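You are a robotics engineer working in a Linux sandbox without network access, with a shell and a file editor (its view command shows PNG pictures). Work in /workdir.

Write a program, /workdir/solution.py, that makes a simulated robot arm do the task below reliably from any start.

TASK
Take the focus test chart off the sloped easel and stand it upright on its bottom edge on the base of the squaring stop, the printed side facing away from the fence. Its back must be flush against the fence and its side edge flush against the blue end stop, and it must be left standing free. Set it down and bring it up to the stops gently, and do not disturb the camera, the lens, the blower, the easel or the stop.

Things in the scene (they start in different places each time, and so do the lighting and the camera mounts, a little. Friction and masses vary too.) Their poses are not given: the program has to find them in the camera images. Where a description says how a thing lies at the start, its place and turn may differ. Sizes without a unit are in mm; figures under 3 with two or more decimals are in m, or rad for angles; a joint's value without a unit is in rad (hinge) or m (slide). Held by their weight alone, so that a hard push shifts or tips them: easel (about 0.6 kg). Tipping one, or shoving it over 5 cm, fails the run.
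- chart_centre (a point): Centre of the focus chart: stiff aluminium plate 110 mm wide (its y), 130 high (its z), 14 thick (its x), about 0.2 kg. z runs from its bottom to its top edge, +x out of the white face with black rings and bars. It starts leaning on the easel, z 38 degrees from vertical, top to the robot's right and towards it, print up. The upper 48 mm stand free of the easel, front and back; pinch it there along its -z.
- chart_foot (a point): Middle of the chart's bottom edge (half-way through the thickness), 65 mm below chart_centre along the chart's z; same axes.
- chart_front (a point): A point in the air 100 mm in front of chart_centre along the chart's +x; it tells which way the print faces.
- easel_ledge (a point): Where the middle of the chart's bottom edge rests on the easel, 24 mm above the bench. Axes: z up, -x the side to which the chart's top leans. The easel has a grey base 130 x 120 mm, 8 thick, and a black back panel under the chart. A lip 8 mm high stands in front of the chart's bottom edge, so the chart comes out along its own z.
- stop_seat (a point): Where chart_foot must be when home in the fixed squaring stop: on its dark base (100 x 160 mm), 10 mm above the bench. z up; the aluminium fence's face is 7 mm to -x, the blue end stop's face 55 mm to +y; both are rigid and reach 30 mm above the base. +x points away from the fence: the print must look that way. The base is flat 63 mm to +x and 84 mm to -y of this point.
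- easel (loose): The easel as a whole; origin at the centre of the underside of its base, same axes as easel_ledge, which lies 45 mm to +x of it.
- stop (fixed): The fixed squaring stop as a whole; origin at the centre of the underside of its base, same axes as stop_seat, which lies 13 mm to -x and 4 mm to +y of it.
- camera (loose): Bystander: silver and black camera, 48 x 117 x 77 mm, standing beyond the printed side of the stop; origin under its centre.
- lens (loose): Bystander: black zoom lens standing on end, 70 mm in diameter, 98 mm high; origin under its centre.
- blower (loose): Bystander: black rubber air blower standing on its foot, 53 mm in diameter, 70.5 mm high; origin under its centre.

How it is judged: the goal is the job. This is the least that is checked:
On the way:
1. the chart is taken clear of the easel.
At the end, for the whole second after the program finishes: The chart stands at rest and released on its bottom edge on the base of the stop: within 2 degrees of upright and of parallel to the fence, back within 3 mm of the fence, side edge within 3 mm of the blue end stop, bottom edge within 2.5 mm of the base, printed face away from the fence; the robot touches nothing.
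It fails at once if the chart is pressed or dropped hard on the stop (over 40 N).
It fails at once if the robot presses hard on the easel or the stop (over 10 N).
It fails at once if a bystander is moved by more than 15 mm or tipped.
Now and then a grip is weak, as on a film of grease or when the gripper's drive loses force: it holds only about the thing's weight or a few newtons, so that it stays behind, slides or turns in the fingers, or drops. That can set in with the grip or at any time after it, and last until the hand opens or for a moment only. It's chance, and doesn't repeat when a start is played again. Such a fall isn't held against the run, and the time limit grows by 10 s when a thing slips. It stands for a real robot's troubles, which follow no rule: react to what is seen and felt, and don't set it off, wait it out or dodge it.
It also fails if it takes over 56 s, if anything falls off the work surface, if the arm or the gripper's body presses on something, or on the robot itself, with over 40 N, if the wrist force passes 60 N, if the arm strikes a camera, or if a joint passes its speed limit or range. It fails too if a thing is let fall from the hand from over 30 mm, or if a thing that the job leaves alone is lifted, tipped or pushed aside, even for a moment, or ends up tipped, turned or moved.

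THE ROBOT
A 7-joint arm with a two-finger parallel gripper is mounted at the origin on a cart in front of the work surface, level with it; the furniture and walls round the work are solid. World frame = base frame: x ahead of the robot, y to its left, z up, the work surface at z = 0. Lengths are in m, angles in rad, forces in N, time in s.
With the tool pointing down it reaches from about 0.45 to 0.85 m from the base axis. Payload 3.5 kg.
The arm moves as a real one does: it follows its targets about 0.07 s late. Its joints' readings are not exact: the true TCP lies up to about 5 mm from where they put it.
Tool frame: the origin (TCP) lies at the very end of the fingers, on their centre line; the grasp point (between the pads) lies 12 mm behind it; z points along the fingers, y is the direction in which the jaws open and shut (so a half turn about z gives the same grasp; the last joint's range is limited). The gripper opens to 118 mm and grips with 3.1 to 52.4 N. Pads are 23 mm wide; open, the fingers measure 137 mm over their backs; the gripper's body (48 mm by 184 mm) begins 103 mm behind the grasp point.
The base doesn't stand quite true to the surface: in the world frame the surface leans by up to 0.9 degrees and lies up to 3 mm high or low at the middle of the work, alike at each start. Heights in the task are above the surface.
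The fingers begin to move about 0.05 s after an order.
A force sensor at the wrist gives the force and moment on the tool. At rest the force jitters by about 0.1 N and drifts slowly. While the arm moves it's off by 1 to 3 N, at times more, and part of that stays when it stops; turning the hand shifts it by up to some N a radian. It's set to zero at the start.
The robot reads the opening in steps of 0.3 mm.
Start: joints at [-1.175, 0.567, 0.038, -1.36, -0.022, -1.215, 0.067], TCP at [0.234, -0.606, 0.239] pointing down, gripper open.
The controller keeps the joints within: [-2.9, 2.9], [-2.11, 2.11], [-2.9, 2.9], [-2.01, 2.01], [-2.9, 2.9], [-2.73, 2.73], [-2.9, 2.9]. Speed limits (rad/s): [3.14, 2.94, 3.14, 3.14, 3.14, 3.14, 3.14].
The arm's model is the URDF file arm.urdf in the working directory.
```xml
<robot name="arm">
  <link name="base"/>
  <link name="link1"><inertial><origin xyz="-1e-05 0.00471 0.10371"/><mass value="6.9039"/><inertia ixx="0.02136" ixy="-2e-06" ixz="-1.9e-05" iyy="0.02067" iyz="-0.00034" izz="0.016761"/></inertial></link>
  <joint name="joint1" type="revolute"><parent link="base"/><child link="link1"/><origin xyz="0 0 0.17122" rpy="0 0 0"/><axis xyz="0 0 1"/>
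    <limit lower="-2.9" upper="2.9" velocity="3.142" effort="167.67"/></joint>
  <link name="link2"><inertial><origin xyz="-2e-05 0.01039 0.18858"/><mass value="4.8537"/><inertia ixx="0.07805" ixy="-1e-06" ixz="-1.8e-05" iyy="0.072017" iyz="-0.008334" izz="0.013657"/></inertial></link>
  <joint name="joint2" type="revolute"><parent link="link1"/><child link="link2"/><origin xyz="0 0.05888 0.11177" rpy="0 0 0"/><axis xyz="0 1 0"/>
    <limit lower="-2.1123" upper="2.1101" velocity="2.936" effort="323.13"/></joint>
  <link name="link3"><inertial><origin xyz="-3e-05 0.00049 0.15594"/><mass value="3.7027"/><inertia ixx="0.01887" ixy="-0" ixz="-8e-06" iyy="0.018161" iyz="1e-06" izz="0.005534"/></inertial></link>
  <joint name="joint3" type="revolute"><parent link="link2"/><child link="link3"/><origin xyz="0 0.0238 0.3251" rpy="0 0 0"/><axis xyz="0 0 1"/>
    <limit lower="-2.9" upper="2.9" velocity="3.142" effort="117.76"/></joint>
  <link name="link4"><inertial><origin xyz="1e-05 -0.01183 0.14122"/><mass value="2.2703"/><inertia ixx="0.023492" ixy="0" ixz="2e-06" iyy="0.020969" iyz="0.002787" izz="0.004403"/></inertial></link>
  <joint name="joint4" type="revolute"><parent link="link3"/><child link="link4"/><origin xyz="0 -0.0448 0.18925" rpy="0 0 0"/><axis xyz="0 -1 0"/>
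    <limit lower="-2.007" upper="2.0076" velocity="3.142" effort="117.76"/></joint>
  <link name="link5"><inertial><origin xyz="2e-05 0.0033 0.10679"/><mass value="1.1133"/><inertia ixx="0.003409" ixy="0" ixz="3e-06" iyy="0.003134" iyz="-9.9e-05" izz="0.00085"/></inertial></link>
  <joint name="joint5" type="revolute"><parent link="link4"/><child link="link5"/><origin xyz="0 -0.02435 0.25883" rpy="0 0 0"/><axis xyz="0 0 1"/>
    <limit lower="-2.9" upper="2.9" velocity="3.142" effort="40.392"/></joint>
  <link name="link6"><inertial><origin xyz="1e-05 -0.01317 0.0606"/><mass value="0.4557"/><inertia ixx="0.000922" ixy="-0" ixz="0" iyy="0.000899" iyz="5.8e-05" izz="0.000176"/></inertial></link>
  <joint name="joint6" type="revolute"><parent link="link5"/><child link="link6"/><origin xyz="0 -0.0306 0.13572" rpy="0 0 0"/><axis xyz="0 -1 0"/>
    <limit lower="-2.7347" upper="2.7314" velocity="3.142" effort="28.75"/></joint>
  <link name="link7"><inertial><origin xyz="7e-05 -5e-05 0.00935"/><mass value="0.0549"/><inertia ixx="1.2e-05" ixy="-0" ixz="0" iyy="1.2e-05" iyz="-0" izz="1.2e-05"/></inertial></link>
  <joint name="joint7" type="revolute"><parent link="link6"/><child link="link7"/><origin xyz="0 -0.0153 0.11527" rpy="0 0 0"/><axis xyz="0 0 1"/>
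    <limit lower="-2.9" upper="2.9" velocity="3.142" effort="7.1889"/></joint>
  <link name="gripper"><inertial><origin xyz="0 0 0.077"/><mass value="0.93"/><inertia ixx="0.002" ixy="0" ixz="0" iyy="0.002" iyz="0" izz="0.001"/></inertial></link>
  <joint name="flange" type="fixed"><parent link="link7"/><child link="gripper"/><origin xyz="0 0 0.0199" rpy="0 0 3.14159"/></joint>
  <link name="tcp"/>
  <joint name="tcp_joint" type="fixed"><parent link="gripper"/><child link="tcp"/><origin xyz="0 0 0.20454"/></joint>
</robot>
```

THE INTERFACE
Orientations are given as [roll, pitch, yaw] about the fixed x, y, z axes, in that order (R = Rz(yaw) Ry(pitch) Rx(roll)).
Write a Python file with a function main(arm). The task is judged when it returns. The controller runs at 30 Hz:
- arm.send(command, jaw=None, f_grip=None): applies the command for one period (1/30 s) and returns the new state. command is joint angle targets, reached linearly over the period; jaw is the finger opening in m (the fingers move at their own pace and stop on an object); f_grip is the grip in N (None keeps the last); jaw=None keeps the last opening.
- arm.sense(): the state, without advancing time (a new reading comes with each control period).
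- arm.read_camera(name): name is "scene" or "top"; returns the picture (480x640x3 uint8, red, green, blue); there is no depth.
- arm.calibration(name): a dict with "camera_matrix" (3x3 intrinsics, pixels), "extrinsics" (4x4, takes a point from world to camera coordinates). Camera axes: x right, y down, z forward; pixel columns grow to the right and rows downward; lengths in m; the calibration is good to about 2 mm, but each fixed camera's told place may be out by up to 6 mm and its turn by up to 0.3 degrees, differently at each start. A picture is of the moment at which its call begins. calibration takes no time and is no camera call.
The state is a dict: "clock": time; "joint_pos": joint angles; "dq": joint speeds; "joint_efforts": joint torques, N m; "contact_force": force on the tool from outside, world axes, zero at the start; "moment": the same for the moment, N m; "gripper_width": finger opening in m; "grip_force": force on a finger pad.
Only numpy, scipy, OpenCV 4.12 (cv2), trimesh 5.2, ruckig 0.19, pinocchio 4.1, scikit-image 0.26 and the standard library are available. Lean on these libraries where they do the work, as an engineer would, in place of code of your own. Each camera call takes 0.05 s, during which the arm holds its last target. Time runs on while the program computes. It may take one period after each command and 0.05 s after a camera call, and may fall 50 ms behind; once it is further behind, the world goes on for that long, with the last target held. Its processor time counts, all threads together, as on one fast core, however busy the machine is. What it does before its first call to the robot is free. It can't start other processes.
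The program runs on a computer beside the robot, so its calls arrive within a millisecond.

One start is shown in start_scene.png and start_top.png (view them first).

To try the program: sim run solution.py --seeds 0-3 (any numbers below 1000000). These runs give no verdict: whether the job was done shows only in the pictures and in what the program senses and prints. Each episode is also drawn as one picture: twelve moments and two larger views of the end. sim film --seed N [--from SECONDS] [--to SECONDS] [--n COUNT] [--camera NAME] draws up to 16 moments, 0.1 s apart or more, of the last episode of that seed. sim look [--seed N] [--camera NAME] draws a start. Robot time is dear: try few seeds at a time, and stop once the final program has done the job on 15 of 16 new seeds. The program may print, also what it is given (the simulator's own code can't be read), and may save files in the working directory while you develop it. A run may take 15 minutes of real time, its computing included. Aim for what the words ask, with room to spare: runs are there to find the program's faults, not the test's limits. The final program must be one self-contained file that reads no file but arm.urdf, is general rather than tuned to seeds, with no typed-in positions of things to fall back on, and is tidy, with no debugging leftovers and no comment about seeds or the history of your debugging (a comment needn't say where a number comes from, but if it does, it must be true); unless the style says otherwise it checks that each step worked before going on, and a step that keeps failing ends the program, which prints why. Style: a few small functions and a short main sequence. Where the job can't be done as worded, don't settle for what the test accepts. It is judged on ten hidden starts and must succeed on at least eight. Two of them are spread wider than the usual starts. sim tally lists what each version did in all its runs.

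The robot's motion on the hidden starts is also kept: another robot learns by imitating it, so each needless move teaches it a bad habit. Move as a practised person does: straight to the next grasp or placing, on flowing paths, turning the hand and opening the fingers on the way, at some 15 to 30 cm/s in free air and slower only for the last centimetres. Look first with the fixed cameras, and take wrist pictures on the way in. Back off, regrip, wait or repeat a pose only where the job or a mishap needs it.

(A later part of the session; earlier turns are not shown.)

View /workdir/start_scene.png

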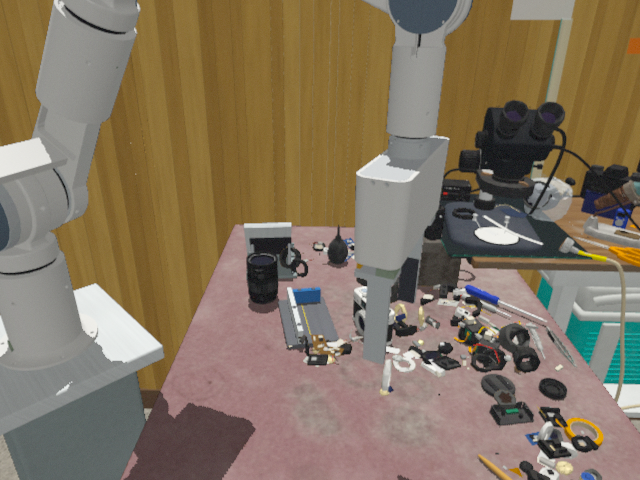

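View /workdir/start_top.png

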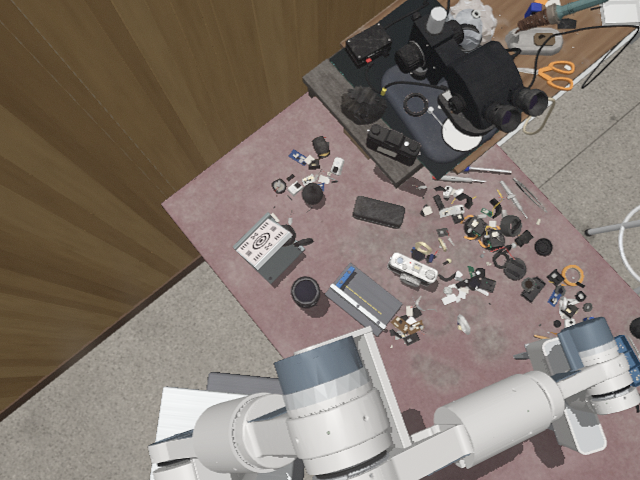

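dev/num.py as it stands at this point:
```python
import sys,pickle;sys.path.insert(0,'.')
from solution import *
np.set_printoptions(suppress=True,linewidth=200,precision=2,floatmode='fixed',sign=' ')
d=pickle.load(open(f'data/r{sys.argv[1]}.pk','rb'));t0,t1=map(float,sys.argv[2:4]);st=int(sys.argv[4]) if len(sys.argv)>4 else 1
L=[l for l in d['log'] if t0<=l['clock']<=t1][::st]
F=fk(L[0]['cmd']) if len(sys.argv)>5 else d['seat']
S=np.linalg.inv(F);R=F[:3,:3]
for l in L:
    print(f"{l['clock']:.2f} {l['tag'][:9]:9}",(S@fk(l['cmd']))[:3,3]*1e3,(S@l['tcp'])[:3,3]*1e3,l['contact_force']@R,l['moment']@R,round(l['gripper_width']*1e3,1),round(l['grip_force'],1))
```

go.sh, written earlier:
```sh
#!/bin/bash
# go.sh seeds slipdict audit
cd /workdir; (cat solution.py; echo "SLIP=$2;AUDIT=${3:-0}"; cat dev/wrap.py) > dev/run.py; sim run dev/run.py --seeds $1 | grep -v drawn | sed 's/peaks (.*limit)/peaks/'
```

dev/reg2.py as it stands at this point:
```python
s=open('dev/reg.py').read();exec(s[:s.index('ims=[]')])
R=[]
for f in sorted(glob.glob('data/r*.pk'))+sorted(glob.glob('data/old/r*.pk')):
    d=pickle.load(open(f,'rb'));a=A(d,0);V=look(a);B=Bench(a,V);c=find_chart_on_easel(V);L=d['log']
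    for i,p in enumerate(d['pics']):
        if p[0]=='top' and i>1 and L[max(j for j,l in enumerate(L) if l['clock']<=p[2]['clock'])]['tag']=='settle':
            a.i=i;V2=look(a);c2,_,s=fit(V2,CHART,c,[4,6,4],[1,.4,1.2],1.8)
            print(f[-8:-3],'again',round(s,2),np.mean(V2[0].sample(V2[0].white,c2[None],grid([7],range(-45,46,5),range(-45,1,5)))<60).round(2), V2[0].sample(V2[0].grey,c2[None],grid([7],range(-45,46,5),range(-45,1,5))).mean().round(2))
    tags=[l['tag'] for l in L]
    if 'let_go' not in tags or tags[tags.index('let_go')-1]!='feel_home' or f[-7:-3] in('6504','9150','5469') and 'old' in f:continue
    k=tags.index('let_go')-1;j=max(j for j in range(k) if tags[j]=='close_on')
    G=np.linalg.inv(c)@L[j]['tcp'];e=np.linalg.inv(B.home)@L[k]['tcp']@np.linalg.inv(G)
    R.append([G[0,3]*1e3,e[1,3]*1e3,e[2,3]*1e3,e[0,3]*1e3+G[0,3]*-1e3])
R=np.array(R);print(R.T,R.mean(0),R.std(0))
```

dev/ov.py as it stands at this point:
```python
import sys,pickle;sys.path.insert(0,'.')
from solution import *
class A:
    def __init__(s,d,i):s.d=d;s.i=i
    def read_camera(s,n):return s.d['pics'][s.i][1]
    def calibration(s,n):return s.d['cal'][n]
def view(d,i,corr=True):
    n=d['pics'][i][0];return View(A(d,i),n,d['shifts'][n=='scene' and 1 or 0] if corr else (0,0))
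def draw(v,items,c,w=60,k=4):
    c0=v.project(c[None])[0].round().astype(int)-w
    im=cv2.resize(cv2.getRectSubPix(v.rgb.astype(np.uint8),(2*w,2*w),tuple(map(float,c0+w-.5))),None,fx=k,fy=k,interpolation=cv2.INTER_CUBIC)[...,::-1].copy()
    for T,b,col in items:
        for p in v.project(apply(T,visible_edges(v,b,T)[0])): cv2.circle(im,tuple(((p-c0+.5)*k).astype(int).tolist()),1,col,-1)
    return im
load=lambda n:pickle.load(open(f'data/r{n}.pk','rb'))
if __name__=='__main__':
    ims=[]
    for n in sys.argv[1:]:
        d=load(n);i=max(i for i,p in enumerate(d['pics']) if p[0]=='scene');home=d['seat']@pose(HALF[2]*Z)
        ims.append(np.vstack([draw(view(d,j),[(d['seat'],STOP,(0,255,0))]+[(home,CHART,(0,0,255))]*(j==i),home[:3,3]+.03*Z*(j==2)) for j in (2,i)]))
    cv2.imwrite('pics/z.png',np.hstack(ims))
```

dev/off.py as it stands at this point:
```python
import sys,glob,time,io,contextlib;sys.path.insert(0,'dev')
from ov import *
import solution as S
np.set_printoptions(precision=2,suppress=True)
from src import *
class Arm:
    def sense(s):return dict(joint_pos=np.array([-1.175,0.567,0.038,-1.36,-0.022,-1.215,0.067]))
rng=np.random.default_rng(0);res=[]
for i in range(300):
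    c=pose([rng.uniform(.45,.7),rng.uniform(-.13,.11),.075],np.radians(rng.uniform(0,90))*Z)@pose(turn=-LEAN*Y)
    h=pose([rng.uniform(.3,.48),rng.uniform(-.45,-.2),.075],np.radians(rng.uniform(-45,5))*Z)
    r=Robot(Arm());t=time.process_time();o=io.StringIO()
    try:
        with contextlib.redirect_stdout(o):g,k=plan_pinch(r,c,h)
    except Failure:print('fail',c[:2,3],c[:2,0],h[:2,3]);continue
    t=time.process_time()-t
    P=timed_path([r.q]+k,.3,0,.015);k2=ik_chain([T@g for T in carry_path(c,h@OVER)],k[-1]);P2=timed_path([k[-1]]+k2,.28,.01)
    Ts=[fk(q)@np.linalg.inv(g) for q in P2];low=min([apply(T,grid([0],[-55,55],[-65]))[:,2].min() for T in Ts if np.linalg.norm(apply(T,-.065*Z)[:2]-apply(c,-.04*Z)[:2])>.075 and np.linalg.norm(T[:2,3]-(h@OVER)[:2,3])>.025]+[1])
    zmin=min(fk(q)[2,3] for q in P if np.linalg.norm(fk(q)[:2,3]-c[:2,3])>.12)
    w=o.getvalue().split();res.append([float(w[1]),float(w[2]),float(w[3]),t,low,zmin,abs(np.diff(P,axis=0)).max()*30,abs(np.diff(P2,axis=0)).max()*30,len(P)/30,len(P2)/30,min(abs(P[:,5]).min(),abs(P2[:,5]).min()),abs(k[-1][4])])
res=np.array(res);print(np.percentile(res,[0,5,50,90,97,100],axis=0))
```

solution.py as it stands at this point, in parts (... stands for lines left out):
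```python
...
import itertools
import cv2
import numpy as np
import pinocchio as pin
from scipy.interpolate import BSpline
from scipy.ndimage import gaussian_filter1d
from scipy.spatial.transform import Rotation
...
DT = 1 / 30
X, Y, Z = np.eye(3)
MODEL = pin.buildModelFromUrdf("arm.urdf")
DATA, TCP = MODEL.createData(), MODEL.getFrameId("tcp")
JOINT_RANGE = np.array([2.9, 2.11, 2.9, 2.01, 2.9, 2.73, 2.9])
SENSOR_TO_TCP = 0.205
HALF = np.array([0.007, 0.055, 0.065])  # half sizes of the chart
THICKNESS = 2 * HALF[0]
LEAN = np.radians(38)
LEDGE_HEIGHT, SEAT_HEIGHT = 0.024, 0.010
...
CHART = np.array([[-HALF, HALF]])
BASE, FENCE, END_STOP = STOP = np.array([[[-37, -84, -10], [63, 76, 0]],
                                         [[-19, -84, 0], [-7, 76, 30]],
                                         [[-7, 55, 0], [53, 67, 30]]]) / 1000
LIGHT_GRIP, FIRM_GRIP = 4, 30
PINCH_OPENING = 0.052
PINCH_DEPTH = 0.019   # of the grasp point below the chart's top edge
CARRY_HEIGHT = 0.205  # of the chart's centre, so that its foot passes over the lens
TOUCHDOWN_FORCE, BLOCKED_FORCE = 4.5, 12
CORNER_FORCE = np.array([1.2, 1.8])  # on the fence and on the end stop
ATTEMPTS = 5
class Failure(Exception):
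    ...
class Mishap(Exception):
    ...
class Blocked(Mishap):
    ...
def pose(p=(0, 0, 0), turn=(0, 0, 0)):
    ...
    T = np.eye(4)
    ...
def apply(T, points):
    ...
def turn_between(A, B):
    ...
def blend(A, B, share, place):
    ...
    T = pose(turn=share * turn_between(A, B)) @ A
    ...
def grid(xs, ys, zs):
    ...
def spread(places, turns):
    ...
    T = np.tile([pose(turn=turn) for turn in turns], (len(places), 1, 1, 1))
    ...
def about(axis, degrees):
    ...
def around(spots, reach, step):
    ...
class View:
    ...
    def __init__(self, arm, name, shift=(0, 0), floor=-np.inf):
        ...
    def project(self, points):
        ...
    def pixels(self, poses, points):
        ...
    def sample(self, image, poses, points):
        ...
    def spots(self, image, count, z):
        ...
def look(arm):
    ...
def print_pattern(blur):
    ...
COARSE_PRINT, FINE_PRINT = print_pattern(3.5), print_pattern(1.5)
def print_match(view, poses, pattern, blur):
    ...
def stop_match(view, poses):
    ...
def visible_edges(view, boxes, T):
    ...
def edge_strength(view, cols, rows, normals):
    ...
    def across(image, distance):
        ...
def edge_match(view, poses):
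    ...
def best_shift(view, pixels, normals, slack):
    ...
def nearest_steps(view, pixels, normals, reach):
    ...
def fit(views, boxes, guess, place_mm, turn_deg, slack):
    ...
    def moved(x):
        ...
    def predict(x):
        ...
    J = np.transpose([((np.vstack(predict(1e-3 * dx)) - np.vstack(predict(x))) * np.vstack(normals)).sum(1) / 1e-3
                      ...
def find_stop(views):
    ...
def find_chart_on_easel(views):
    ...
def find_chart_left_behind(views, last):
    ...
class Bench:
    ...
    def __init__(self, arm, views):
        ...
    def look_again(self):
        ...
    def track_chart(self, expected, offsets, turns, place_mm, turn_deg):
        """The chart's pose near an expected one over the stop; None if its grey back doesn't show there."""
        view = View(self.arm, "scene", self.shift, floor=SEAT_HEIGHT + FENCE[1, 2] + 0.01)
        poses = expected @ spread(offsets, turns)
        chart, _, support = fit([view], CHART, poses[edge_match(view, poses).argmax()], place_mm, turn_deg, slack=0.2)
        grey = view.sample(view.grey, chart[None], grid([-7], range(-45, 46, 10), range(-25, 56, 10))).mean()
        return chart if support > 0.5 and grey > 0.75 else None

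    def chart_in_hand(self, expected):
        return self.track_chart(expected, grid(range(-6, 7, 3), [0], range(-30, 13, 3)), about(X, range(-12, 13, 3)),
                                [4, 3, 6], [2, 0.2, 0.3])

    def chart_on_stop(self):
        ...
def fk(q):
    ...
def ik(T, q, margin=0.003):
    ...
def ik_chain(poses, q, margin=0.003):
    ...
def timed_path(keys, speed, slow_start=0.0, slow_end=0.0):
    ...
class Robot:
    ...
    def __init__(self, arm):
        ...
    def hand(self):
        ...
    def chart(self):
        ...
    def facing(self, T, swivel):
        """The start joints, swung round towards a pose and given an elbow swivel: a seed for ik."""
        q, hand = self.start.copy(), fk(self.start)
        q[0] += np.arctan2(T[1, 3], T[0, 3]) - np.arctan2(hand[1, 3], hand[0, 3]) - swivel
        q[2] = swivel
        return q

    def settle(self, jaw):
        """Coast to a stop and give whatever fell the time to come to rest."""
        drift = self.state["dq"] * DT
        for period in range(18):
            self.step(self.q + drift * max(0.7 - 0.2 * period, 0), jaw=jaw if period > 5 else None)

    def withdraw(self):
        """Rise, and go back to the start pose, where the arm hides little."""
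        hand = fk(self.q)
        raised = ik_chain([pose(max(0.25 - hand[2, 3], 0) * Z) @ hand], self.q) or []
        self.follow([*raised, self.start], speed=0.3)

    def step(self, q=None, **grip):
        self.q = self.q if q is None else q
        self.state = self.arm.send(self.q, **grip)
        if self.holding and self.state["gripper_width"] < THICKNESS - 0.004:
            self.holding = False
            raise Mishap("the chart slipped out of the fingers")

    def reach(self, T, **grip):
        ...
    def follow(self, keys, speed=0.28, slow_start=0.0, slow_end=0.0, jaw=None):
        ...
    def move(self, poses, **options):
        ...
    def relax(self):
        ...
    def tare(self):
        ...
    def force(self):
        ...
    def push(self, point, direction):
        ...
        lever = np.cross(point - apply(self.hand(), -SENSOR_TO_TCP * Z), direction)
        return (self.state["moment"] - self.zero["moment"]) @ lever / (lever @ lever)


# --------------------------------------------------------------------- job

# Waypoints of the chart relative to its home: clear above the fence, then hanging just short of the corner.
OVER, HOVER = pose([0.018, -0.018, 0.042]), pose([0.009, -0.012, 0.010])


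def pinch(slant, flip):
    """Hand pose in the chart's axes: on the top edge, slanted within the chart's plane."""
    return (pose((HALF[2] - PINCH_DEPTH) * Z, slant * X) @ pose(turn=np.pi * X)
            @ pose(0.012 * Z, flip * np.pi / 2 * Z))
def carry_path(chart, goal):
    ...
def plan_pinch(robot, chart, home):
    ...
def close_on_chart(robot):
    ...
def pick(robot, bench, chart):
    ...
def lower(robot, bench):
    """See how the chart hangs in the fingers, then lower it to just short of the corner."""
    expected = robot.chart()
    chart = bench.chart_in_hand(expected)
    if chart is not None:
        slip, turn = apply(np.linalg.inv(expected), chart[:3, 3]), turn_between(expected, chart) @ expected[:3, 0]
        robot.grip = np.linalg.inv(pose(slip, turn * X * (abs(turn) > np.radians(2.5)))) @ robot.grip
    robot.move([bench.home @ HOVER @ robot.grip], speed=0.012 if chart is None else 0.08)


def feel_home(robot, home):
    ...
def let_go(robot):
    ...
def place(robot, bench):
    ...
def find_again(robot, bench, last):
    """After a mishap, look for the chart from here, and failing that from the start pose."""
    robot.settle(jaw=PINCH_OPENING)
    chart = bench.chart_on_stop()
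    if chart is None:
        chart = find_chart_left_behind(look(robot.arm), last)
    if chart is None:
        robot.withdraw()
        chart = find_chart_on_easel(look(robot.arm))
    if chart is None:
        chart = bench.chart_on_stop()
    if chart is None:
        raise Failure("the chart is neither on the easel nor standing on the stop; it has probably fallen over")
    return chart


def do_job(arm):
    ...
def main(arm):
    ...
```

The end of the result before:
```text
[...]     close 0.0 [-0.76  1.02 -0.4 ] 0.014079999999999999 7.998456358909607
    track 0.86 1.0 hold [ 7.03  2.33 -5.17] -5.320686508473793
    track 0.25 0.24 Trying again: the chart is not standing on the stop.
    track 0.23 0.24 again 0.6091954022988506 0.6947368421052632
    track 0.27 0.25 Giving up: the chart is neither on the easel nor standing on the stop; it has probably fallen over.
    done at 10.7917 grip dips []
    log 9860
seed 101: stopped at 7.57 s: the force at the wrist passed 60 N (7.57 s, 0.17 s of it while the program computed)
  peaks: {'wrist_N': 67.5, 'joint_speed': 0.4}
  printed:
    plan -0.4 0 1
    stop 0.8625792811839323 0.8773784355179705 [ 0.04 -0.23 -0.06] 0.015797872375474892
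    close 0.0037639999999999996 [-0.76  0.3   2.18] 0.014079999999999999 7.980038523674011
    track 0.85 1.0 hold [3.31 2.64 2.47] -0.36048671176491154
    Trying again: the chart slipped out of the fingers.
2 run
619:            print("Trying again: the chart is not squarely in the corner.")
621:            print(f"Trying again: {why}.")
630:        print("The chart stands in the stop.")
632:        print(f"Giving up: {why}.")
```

```bash
cd /workdir; python3 dev/num.py 9860 6.9 8.6 1; sim film --seed 100 --from 7.0 --to 9.2 --n 12;  sim film --seed 101 --from 6.8 --to 7.57 --n 8; python3 dev/ov.py 9860
```

```text
6.92 place     [ 18.31 -17.94 151.94] [ 20.99 -18.95 166.69] [-1.40  0.10 -3.49] [-0.07  0.07  0.01] 13.8 30.0
6.96 place     [ 18.21 -17.97 148.32] [ 20.63 -19.11 161.21] [-0.64 -0.33 -3.05] [-0.01  0.04  0.01] 13.8 30.0
6.99 place     [ 18.13 -17.98 145.48] [ 20.52 -18.98 156.51] [ 0.21  0.17 -2.34] [-0.01 -0.00  0.01] 13.8 30.0
7.03 place     [ 18.07 -17.99 143.40] [ 20.32 -18.82 152.49] [-0.81 -0.36 -3.29] [ 0.02 -0.01 -0.01] 13.8 30.0
7.06 place     [ 18.03 -18.00 142.04] [ 20.05 -18.63 149.20] [-0.37 -0.63 -3.58] [ 0.01  0.01  0.00] 13.8 30.0
7.09 place     [ 18.01 -18.00 141.32] [ 19.73 -18.42 146.63] [-0.13 -0.08 -3.89] [ 0.02 -0.00  0.01] 13.8 30.0
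7.12 place     [ 18.00 -18.00 141.00] [ 19.43 -18.24 144.80] [-0.40  0.03 -3.54] [ 0.01  0.01  0.01] 13.8 30.0
7.21 lower     [ 17.96 -18.00 140.93] [ 19.11 -18.02 142.97] [-0.49 -0.19 -2.88] [ 0.02  0.01  0.00] 13.8 30.0
7.24 lower     [ 17.80 -18.00 140.68] [ 19.08 -17.98 142.84] [-0.35 -0.05 -2.50] [ 0.03 -0.02 -0.00] 13.8 30.0
7.28 lower     [ 17.41 -18.01 140.04] [ 19.00 -18.08 142.76] [-0.30 -0.00 -2.40] [ 0.01 -0.02  0.00] 13.8 30.0
7.31 lower     [ 16.70 -18.03 138.87] [ 18.85 -18.11 142.56] [-0.49 -0.28 -1.61] [ 0.00 -0.00  0.01] 13.8 30.0
7.34 lower     [ 15.68 -18.05 137.19] [ 18.55 -18.07 141.97] [-0.31  0.29 -2.24] [-0.00 -0.02 -0.00] 13.8 30.0
7.38 lower     [ 14.43 -18.07 135.14] [ 18.08 -18.10 140.88] [-0.12 -0.16  0.46] [-0.02 -0.03  0.00] 14.3 0.0
7.41 lower     [ 13.09 -18.08 132.91] [ 17.37 -18.19 139.28] [-0.85  0.42 -0.02] [ 0.01 -0.02  0.01] 15.1 0.0
7.44 lower     [ 11.73 -18.08 130.63] [ 16.40 -18.41 137.18] [-0.21  0.27  0.49] [ 0.00 -0.01  0.00] 15.6 0.0
7.47 lower     [ 10.37 -18.08 128.34] [ 15.15 -18.71 134.69] [-0.66  0.65  0.26] [ 0.01 -0.00  0.00] 15.9 0.0
7.51 lower     [  9.01 -18.08 126.04] [ 13.88 -19.17 132.13] [-0.16  0.62  0.99] [ 0.01  0.02  0.01] 15.9 0.0
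7.54 lower     [  7.67 -18.06 123.74] [ 12.56 -19.59 129.50] [-0.60  0.19  0.49] [-0.03  0.01  0.01] 15.9 0.0
7.58 lower     [  6.34 -18.04 121.45] [ 11.36 -19.98 127.00] [-0.03 -0.28  0.23] [-0.01  0.02 -0.01] 15.9 0.0
7.61 lower     [  5.05 -18.02 119.22] [ 10.20 -20.28 124.62] [-0.59  1.64 20.04] [ 0.41 -0.40  0.03] 15.9 11.6
7.64 lower     [ 10.20 -20.28 124.62] [ 10.01 -20.43 123.79] [  3.79   9.94  78.82] [ 3.05 -1.90  0.13] 16.1 38.9
7.67 let_go    [ 10.20 -20.28 124.62] [  9.97 -20.55 123.80] [  0.68  11.57  52.83] [ 3.26 -1.06  0.18] 16.1 25.5
7.71 let_go    [ 10.20 -20.28 124.62] [  9.98 -20.43 124.04] [  0.40   7.02  34.70] [ 1.86 -0.77  0.11] 16.4 16.7
7.74 let_go    [ 10.20 -20.28 124.62] [  9.90 -20.41 124.17] [  0.84   8.50  30.21] [ 2.03 -0.63  0.13] 17.4 14.5
7.78 let_go    [ 10.20 -20.28 124.62] [  9.77 -20.51 124.18] [-0.46  7.93 30.26] [ 2.00 -0.42  0.14] 18.9 14.6
7.81 let_go    [ 10.20 -20.28 124.62] [  9.64 -20.69 124.19] [-0.74  7.43 28.82] [ 1.84 -0.38  0.15] 21.5 13.8
7.84 let_go    [ 10.20 -20.28 124.62] [  9.62 -20.72 124.19] [-0.55  7.30 27.33] [ 1.82 -0.45  0.14] 24.6 13.1
7.88 let_go    [ 10.21 -20.29 124.72] [  9.60 -20.72 124.14] [-0.37  6.74 25.01] [ 1.73 -0.54  0.15] 28.9 12.0
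7.91 let_go    [ 10.22 -20.30 125.05] [  9.58 -20.73 124.12] [  0.26   5.55  20.24] [ 1.35 -0.58  0.13] 33.3 9.7
7.94 let_go    [ 10.25 -20.34 125.89] [  9.52 -20.78 124.05] [  0.23   4.04  14.50] [ 0.95 -0.52  0.10] 39.4 7.0
7.97 let_go    [ 10.32 -20.41 127.40] [  9.31 -21.02 124.01] [ 0.31  2.52  8.25] [ 0.56 -0.38  0.06] 45.6 4.0
8.01 let_go    [ 10.40 -20.51 129.65] [  9.05 -21.33 124.02] [-0.14  1.79  5.54] [ 0.39 -0.27  0.05] 48.9 2.6
8.04 let_go    [ 10.50 -20.65 132.68] [  8.78 -21.72 124.20] [-0.58  1.32  1.40] [ 0.20 -0.07  0.04] 50.4 0.8
8.07 let_go    [ 10.62 -20.82 136.48] [  8.20 -22.08 124.92] [ 0.14 -1.02 -0.74] [-0.09 -0.07 -0.01] 51.2 0.0
8.11 let_go    [ 10.73 -21.04 141.05] [  6.76 -21.86 126.70] [-1.17 -0.45 -1.59] [-0.05  0.03  0.01] 51.7 0.0
8.14 let_go    [ 10.84 -21.30 146.36] [  5.92 -21.65 130.05] [-1.19 -0.36 -1.22] [-0.02  0.05 -0.00] 51.7 0.0
8.18 let_go    [ 10.91 -21.60 152.32] [  6.00 -21.82 134.86] [-1.07  0.20 -0.93] [-0.03  0.02 -0.01] 52.0 0.0
8.21 let_go    [ 10.94 -21.93 158.71] [  6.68 -22.24 140.82] [-0.62 -0.13 -0.54] [-0.06  0.00  0.01] 52.0 0.0
8.24 let_go    [ 10.93 -22.28 165.28] [  7.42 -22.66 147.36] [-0.15 -0.04  0.55] [-0.06 -0.00  0.00] 52.0 0.0
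8.28 let_go    [ 10.86 -22.63 171.83] [  7.94 -22.99 154.20] [ 0.15 -0.51  0.50] [-0.06 -0.01 -0.00] 52.0 0.0
8.31 let_go    [ 10.75 -22.97 178.14] [  8.27 -23.26 161.12] [ 0.36  0.12  0.45] [-0.05  0.01 -0.00] 52.0 0.0
8.34 let_go    [ 10.60 -23.29 183.97] [  8.50 -23.48 167.97] [-0.45 -1.17  0.68] [-0.05 -0.00 -0.00] 52.0 0.0
8.38 let_go    [ 10.44 -23.57 189.13] [  8.66 -23.72 174.54] [ 0.19 -1.25  0.47] [-0.05  0.01  0.00] 52.0 0.0
8.41 let_go    [ 10.28 -23.81 193.54] [  8.76 -23.95 180.68] [-0.35 -0.07 -0.19] [-0.04  0.01  0.00] 52.0 0.0
8.44 let_go    [ 10.14 -24.01 197.17] [  8.83 -24.15 186.13] [ 0.36 -0.15  0.03] [-0.04  0.01  0.01] 52.0 0.0
8.47 let_go    [ 10.01 -24.17 200.02] [  8.81 -24.34 190.86] [ 0.21 -0.25  0.80] [-0.04 -0.00  0.00] 52.0 0.0
8.51 let_go    [  9.91 -24.28 202.10] [  8.77 -24.56 194.89] [-0.39 -0.09  0.87] [-0.04  0.01  0.01] 52.0 0.0
8.54 let_go    [  9.84 -24.36 203.45] [  8.77 -24.78 198.16] [-0.03  0.34  0.94] [-0.04  0.00  0.01] 52.0 0.0
8.57 let_go    [  9.81 -24.39 204.15] [  8.82 -24.99 200.60] [-0.55  0.47  0.86] [-0.05  0.02  0.00] 52.0 0.0
picture: /workdir/pics/part_1_100.png
picture: /workdir/pics/part_2_101.png
```

View /workdir/pics/part_1_100.png

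View /workdir/pics/z.png

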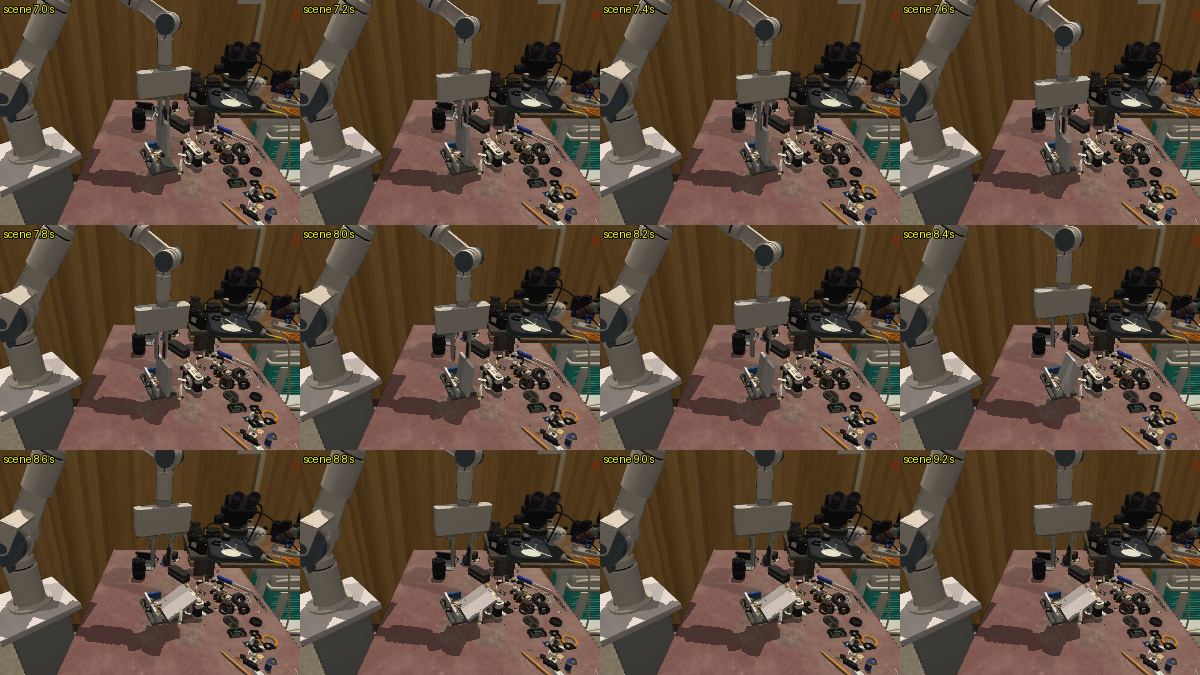

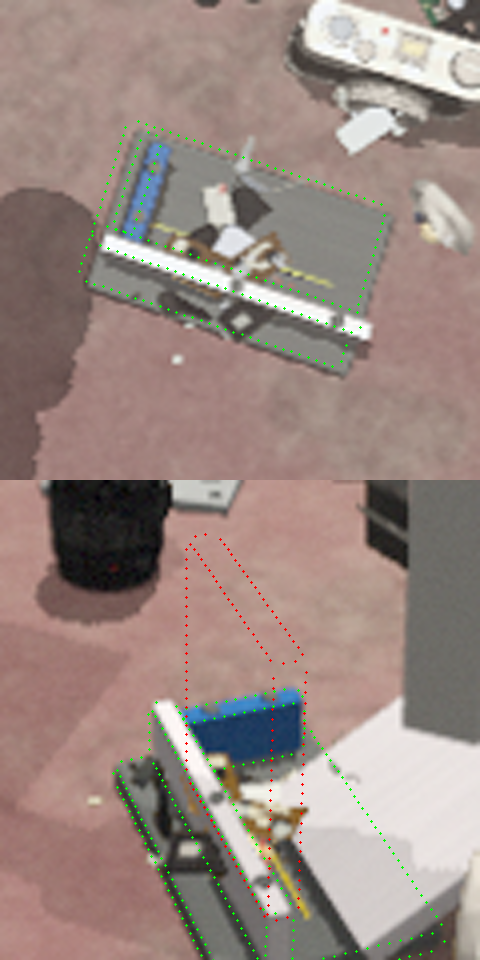

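```bash
cd /workdir; python3 - <<'E'
s=open('dev/src.py').read()
def rep(a,b):
    global s
    assert s.count(a)==1,(s.count(a),a);s=s.replace(a,b)
a=s.index("    def settle(");b=s.index("    def withdraw")
s=s[:a]+'''    def recoil(self):
        """Stop and rise a little, so as not to ram a chart that fell from the fingers; then open them."""
        stop = fk(self.q)
        stop[2, 3] = max(stop[2, 3], self.hand()[2, 3] + 0.012)
        q = ik(stop, self.q)
        for period in range(16):
            self.step(q, jaw=PINCH_OPENING if period > 5 else None)

'''+s[b:]
rep("robot.settle(jaw=PINCH_OPENING)","robot.recoil()")
rep("-0.018, 0.042]","-0.018, 0.048]")
open('dev/src.py','w').write(s)
E
cat > dev/hold.py <<'E'
s=open('dev/reg.py').read();exec(s[:s.index('ims=[]')])
ims=[]
for n in sys.argv[1:]:
    d=pickle.load(open(f'data/r{n}.pk','rb'));a=A(d,0);V=look(a);B=Bench(a,V);B.look_again()
    st=d['pics'][4][2];e=fk(st['joint_pos'])@np.linalg.inv(pinch(0,1));c=B.chart_in_hand(e);a.i=4
    print(np.degrees(turn_between(e,c)@e[:3,:3]),apply(np.linalg.inv(e),c[:3,3])*1e3)
    v=View(a,'scene',B.shift);ims+=[draw(v,[(c,CHART,(0,0,255))],e[:3,3],50,7),draw(v,[(e@pose([.005,.0026,0]),CHART,(0,255,0))],e[:3,3],50,7)]
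cv2.imwrite('pics/z.png',np.hstack(ims))
E
python3 dev/hold.py 9860; python3 dev/num.py 9860 4.7 7 3
```

View /workdir/pics/z.png

```text
stop 0.8586497890295358 0.8881856540084389 [ 0.1  0.4 -0.3] -0.028421693050904626
track 0.87 1.0 [-5.5 -0.1 -0.3] [ 7.4  2.3 -3.9]
4.72 place     [  70.73  371.28  106.09] [  73.10  375.61   98.64] [ 1.15  2.02 -2.89] [-0.25  0.21  0.03] 13.8 24.0
4.83 place     [  66.98  365.37  115.87] [  72.11  370.14  106.21] [ 0.52  0.68 -3.02] [-0.70  0.41 -0.03] 13.8 30.0
4.92 place     [  61.45  358.24  132.36] [  68.97  362.77  119.17] [ 0.03  1.17 -2.97] [-0.79  0.43 -0.03] 13.8 30.0
5.03 place     [  56.64  354.06  152.47] [  61.68  355.21  136.45] [-0.65  0.63 -3.22] [-0.65  0.46  0.04] 13.8 30.0
5.12 place     [  54.03  351.16  171.00] [  55.07  349.59  156.06] [-0.69 -0.25 -3.61] [-0.76  0.51  0.03] 13.8 30.0
5.22 place     [  52.82  345.51  187.53] [  52.68  346.79  175.34] [-0.92  0.13 -1.79] [-0.65  0.44  0.02] 13.8 30.0
5.33 place     [  52.45  334.94  202.14] [  51.40  340.39  191.41] [-0.95  0.51 -2.28] [-0.59  0.43  0.02] 13.8 30.0
5.42 place     [  52.24  317.03  214.42] [  52.04  327.23  205.12] [-0.98 -0.46 -2.22] [-0.64  0.42 -0.01] 13.8 30.0
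5.53 place     [  51.47  291.26  223.53] [  51.52  309.48  216.72] [-0.54  1.22 -2.29] [-0.44  0.43  0.06] 13.8 30.0
5.62 place     [  50.17  263.89  229.28] [  50.72  284.04  225.03] [-0.14 -0.06 -1.23] [-0.49  0.37  0.00] 13.8 30.0
5.72 place     [  48.42  236.22  233.16] [  49.40  256.51  229.96] [ 0.78 -0.17 -2.14] [-0.47  0.37 -0.01] 13.8 30.0
5.83 place     [  46.30  208.43  235.93] [  47.53  228.70  233.39] [ 0.82 -0.24 -1.35] [-0.42  0.37 -0.01] 13.8 30.0
5.92 place     [  43.95  180.60  238.01] [  45.48  200.95  237.73] [-0.05  1.19 -1.41] [-0.38  0.35 -0.02] 13.8 30.0
6.03 place     [  41.53  152.75  239.57] [  43.36  173.12  241.17] [-0.02  0.07 -0.73] [-0.33  0.30 -0.00] 13.8 30.0
6.12 place     [  38.99  124.88  240.54] [  40.94  145.35  242.62] [-0.69 -1.40 -0.95] [-0.27  0.29  0.00] 13.8 30.0
6.22 place     [  36.12   97.02  240.60] [  38.40  117.50  243.20] [-0.11  0.67 -2.37] [-0.21  0.25  0.01] 13.8 30.0
6.33 place     [  32.82   69.25  239.20] [  35.60   89.70  242.92] [-0.38  0.52 -1.18] [-0.17  0.22 -0.00] 13.8 30.0
6.42 place     [  29.07   41.79  235.32] [  32.35   61.98  240.97] [-0.61 -0.15 -1.60] [-0.12  0.17  0.00] 13.8 30.0
6.53 place     [  25.10   15.97  226.86] [  28.77   34.71  236.06] [-0.94 -0.91 -1.00] [-0.11  0.13 -0.00] 13.8 30.0
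6.62 place     [ 21.84  -3.16 211.59] [  25.02   10.32  225.74] [-0.11 -1.45 -0.46] [-0.19  0.02  0.00] 13.8 30.0
6.72 place     [ 19.80 -13.91 189.42] [ 20.81  -5.44 208.56] [-0.50 -0.37 -2.19] [-0.07  0.20 -0.01] 13.8 30.0
6.83 place     [ 18.81 -17.37 167.45] [ 23.28 -15.59 187.74] [ 0.62 -1.45 -2.34] [-0.09 -0.09 -0.00] 13.8 30.0
6.92 place     [ 18.31 -17.94 151.94] [ 20.99 -18.95 166.69] [-1.40  0.10 -3.49] [-0.07  0.07  0.01] 13.8 30.0
```

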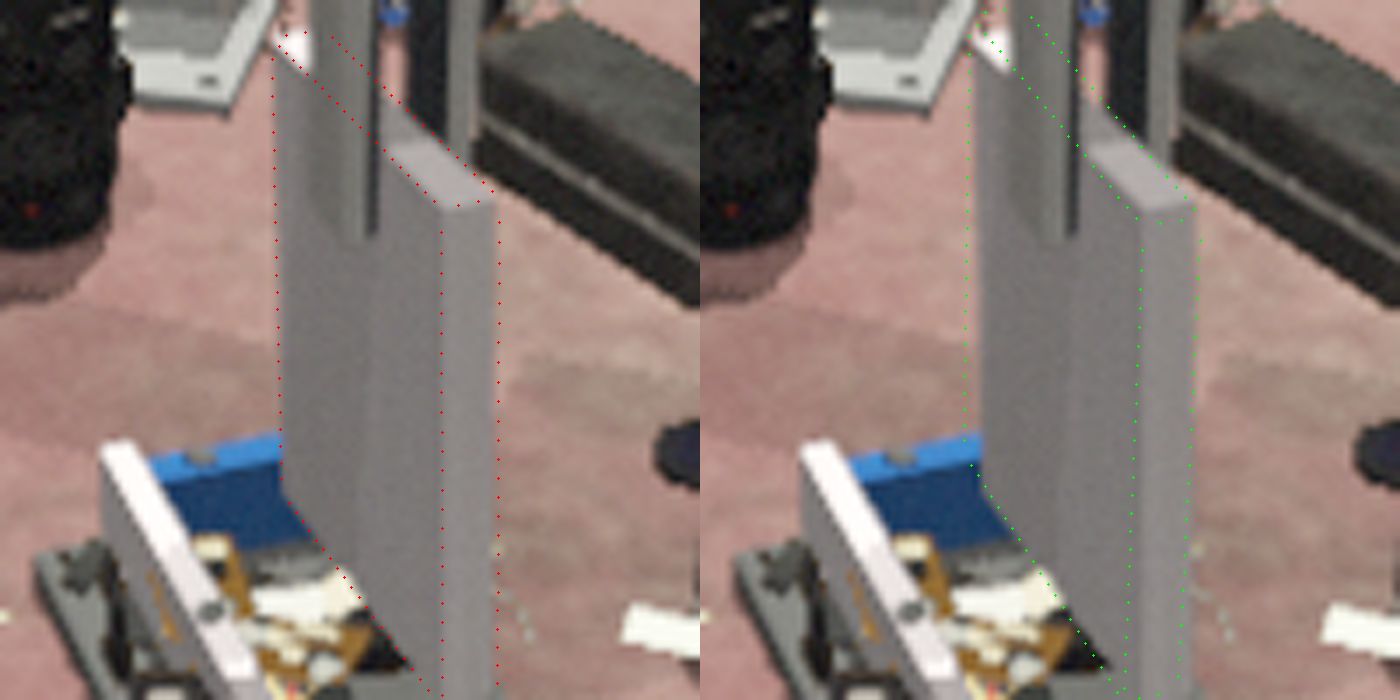

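```bash
cd /workdir; python3 - <<'E'
s=open('dev/src.py').read()
def rep(a,b):
    global s
    assert s.count(a)==1,(s.count(a),a);s=s.replace(a,b)
rep('''        poses = expected @ spread(offsets, turns)
''','''        pads = (HALF[2] - PINCH_DEPTH) * Z
        poses = expected @ pose(pads) @ spread(offsets, turns) @ pose(-pads)
''')
rep("about(X, range(-12, 13, 3))","about(X, range(-18, 19, 3))")
open('dev/src.py','w').write(s)
E
python3 dev/hold.py 9860; dev/go.sh 100-102 "{9860:('lower',0.2,.2,.016),5438:('place',2.35,.2,.016),6095:('lower',0.35,.2,.016)}" 0
```

```text
stop 0.8586497890295358 0.8881856540084389 [ 0.1  0.4 -0.3] -0.028421693050904626
track 0.85 1.0 [-5.3 -0.1 -0.3] [ 5.7 -1.7 -1.2]
seed 100: ran (12.13 s, 0.23 s of it while the program computed)
  peaks: {'wrist_N': 43.93, 'joint_speed': 0.42}
  printed:
    plan -0.4 0 1
    stop 0.8586497890295358 0.8776371308016878 [ 0.16  0.36 -0.3 ] 0.016939969197526616
    close 0.0 [-0.94  0.73 -0.95] 0.014079999999999999 7.998640537261963
    track 0.83 1.0 hold [5.19 3.02 0.01] -0.4536608655915239
    track 0.53 0.57 Trying again: the chart is not standing on the stop.
    track 0.23 0.34 again 0.6015325670498084 0.7105263157894737
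    track 0.23 0.27 Giving up: the chart is neither on the easel nor standing on the stop; it has probably fallen over.
    done at 10.8333 grip dips []
    log 9860
seed 101: ran (11.32 s, 0.21 s of it while the program computed)
  peaks: {'wrist_N': 3.82, 'joint_speed': 0.4}
  printed:
    plan -0.4 0 1
    stop 0.8625792811839323 0.879492600422833 [-0.09 -0.27 -0.02] 0.0008730412403831725
    close 0.0037639999999999996 [-0.86  0.05  2.23] 0.014079999999999999 7.978669255971909
    track 0.87 1.0 hold [2.9  2.39 2.47] -0.381764005822983
    Trying again: the chart slipped out of the fingers.
    track 0.41 0.6 again 0.5555555555555556 0.5
    track 0.27 0.13 Giving up: the chart is neither on the easel nor standing on the stop; it has probably fallen over.
    done at 10.025 grip dips []
    log 5438
seed 102: ran (19.51 s, 0.17 s of it while the program computed)
  peaks: {'wrist_N': 52.08, 'joint_speed': 0.4}
  printed:
    plan -0.4 0 1
    stop 0.8713080168776371 0.8818565400843882 [0.03 0.07 0.06] -0.00820622697749991
    close 0.009012 [0.98 0.37 1.13] 0.014079999999999999 7.96540841460228
    track 0.78 1.0 hold [4.11 4.73 6.35] 1.1748350877255442
    track 0.77 1.0 final [ 12.61 -13.69   0.  ] 0.47242328503684466
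    Trying again: the chart is not squarely in the corner.
    plan -0.40086643543254974 0 1
    close 0.0005639999999999998 [-1.8  -0.3  -5.61] 0.014079999999999999 7.998800575733185
    track 0.76 1.0 hold [ 3.56  3.63 -1.95] 1.5627546259217122
    home [ 8.96 13.6  12.83] [1.19 2.88] 76 [ 1.7   4.15 -2.22]
    track 0.81 1.0 final [-0.23 -0.5  -0.  ] 0.4199325750476587
    The chart stands in the stop.
    done at 18.2083 grip dips [8.5]
    log 6095
3 run
```

```bash
cd /workdir; sed -i 's/speed=0.012 if chart is None else 0.08/speed=0.012 if chart is None else 0.05/; s/< THICKNESS - 0.004:/< THICKNESS - 0.002:/' dev/src.py; grep -v "# DEV" dev/src.py > solution.py; python3 -c "import solution"; sim run solution.py --seeds 2000-2007 | sed 's/peaks (.*limit)/peaks/' | grep -v "printed:"
```

```text
seed 2000: ran (14.82 s, 0.26 s of it while the program computed)
  peaks: {'wrist_N': 7.24, 'joint_speed': 0.4}
    The chart stands in the stop.
seed 2001: ran (14.63 s, 0.23 s of it while the program computed)
  peaks: {'wrist_N': 7.33, 'joint_speed': 0.4}
    The chart stands in the stop.
seed 2002: ran (14.57 s, 0.13 s of it while the program computed)
  peaks: {'wrist_N': 8.24, 'joint_speed': 0.4}
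    The chart stands in the stop.
seed 2003: ran (14.72 s, 0.22 s of it while the program computed)
  peaks: {'wrist_N': 8.44, 'joint_speed': 0.4}
    The chart stands in the stop.
seed 2004: ran (14.94 s, 0.17 s of it while the program computed)
  peaks: {'wrist_N': 7.94, 'joint_speed': 0.4}
    The chart stands in the stop.
seed 2005: ran (14.97 s, 0.14 s of it while the program computed)
  peaks: {'wrist_N': 9.3, 'joint_speed': 0.38}
    The chart stands in the stop.
seed 2006: ran (13.9 s, 0.2 s of it while the program computed)
  peaks: {'wrist_N': 11.58, 'joint_speed': 0.4}
    The chart stands in the stop.
seed 2007: ran (15.34 s, 0.17 s of it while the program computed)
  peaks: {'wrist_N': 6.54, 'joint_speed': 0.41}
    The chart stands in the stop.
seed 2000 drawn, picture: /workdir/pics/film_68_2000.png
seed 2001 drawn, picture: /workdir/pics/film_68_2001.png
seed 2002 drawn, picture: /workdir/pics/film_68_2002.png
seed 2003 drawn, picture: /workdir/pics/film_68_2003.png
seed 2004 drawn, picture: /workdir/pics/film_68_2004.png
seed 2005 drawn, picture: /workdir/pics/film_68_2005.png
seed 2006 drawn, picture: /workdir/pics/film_68_2006.png
seed 2007 drawn, picture: /workdir/pics/film_68_2007.png
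8 run
```

```bash
cd /workdir; sim run solution.py --seeds 2008-2015 | sed 's/peaks (.*limit)/peaks/' | grep -v "printed:\|drawn"; python3 - <<'E'
import cv2,glob,numpy as np
L=[]
for s in range(2000,2016):
    im=cv2.imread(sorted(glob.glob(f'pics/film_*_{s}.png'))[-1])[675+170:675+380,600+190:600+440]
    L.append(cv2.resize(cv2.convertScaleAbs(im,alpha=1.5),None,fx=1.9,fy=1.9,interpolation=cv2.INTER_CUBIC))
cv2.imwrite('pics/z.png',np.vstack([np.hstack(L[i:i+4]) for i in range(0,16,4)]))
E
sim tally | tail -30
```

View /workdir/pics/z.png

```text
seed 2008: ran (15.09 s, 0.26 s of it while the program computed)
  peaks: {'wrist_N': 12.2, 'joint_speed': 0.4}
    The chart stands in the stop.
seed 2009: ran (16.42 s, 0.23 s of it while the program computed)
  peaks: {'wrist_N': 8.42, 'joint_speed': 0.39}
    The chart stands in the stop.
seed 2010: ran (15.08 s, 0.22 s of it while the program computed)
  peaks: {'wrist_N': 6.33, 'joint_speed': 0.41}
    The chart stands in the stop.
seed 2011: ran (14.56 s, 0.09 s of it while the program computed)
  peaks: {'wrist_N': 8.04, 'joint_speed': 0.4}
    The chart stands in the stop.
seed 2012: ran (15.39 s, 0.12 s of it while the program computed)
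  peaks: {'wrist_N': 7.96, 'joint_speed': 0.4}
    The chart stands in the stop.
seed 2013: ran (14.37 s, 0.2 s of it while the program computed)
  peaks: {'wrist_N': 11.29, 'joint_speed': 0.4}
    The chart stands in the stop.
seed 2014: ran (14.15 s, 0.15 s of it while the program computed)
  peaks: {'wrist_N': 8.79, 'joint_speed': 0.4}
    The chart stands in the stop.
seed 2015: ran (14.73 s, 0.2 s of it while the program computed)
  peaks: {'wrist_N': 9.19, 'joint_speed': 0.4}
    The chart stands in the stop.
8 run
version 1, dev/grab.py: 1 runs, on seeds 0; peak wrist force 0 N, highest fall 0 mm, largest shift of a thing to be left alone 0 mm
version 2, dev/grab.py: 12 runs, on seeds 0-11; peak wrist force 0 N, highest fall 0 mm, largest shift of a thing to be left alone 0 mm
version 3, dev/e1.py: 2 runs, on seeds 0-1; peak wrist force 32 N, highest fall 0 mm, largest shift of a thing to be left alone 0 mm
version 4, dev/run.py: 4 runs, on seeds 0-3; peak wrist force 29 N, highest fall 0 mm, largest shift of a thing to be left alone 0 mm
version 5, dev/run.py: 4 runs, on seeds 0-3; peak wrist force 17 N, highest fall 0 mm, largest shift of a thing to be left alone 0 mm
version 6, dev/run.py: 10 runs, on seeds 4-13; peak wrist force 11 N, highest fall 0 mm, largest shift of a thing to be left alone 0 mm
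version 7, dev/run.py: 7 runs, on seeds 4-10; peak wrist force 9 N, highest fall 116 mm, largest shift of a thing to be left alone 0 mm
version 8, dev/run.py: 10 runs, on seeds 100-109; peak wrist force 11 N, highest fall 0 mm, largest shift of a thing to be left alone 0 mm
version 9, dev/run.py: 5 runs, on seeds 100-104; peak wrist force 18 N, highest fall 25 mm, largest shift of a thing to be left alone 0 mm
version 10, dev/run.py: 2 runs, on seeds 100-101; peak wrist force 68 N, highest fall 33 mm, largest shift of a thing to be left alone 1 mm
version 11, dev/run.py: 3 runs, on seeds 100-102; peak wrist force 52 N, highest fall 39 mm, largest shift of a thing to be left alone 0 mm
version 12, solution.py as it stands: 16 runs, on seeds 2000-2015; peak wrist force 12 N, highest fall 0 mm, largest shift of a thing to be left alone 0 mm
```

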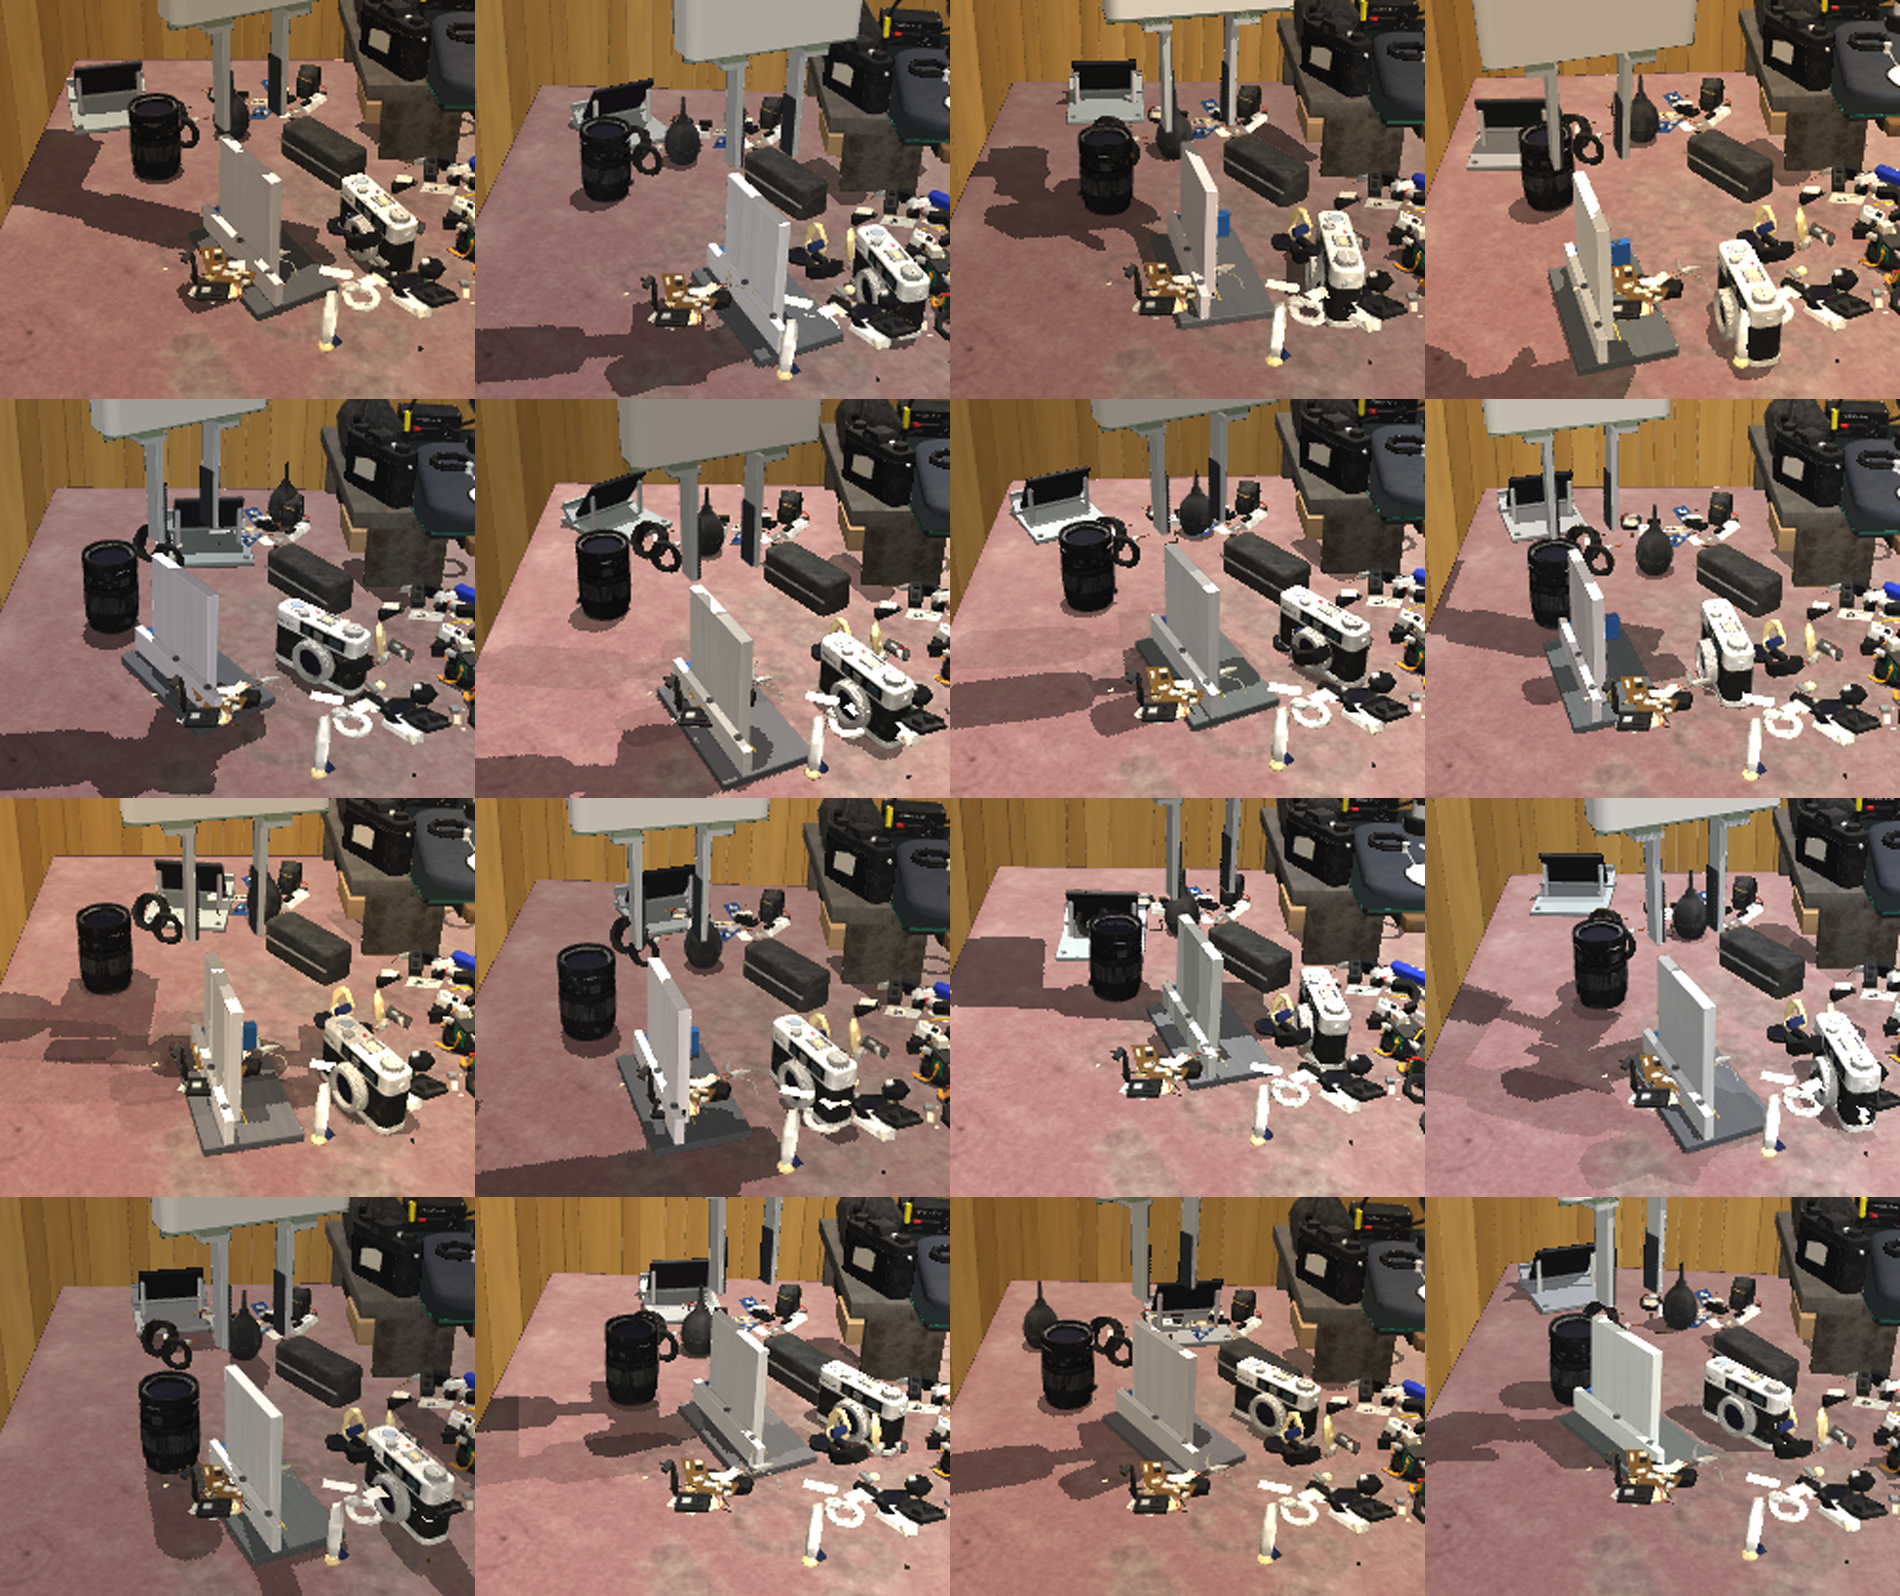

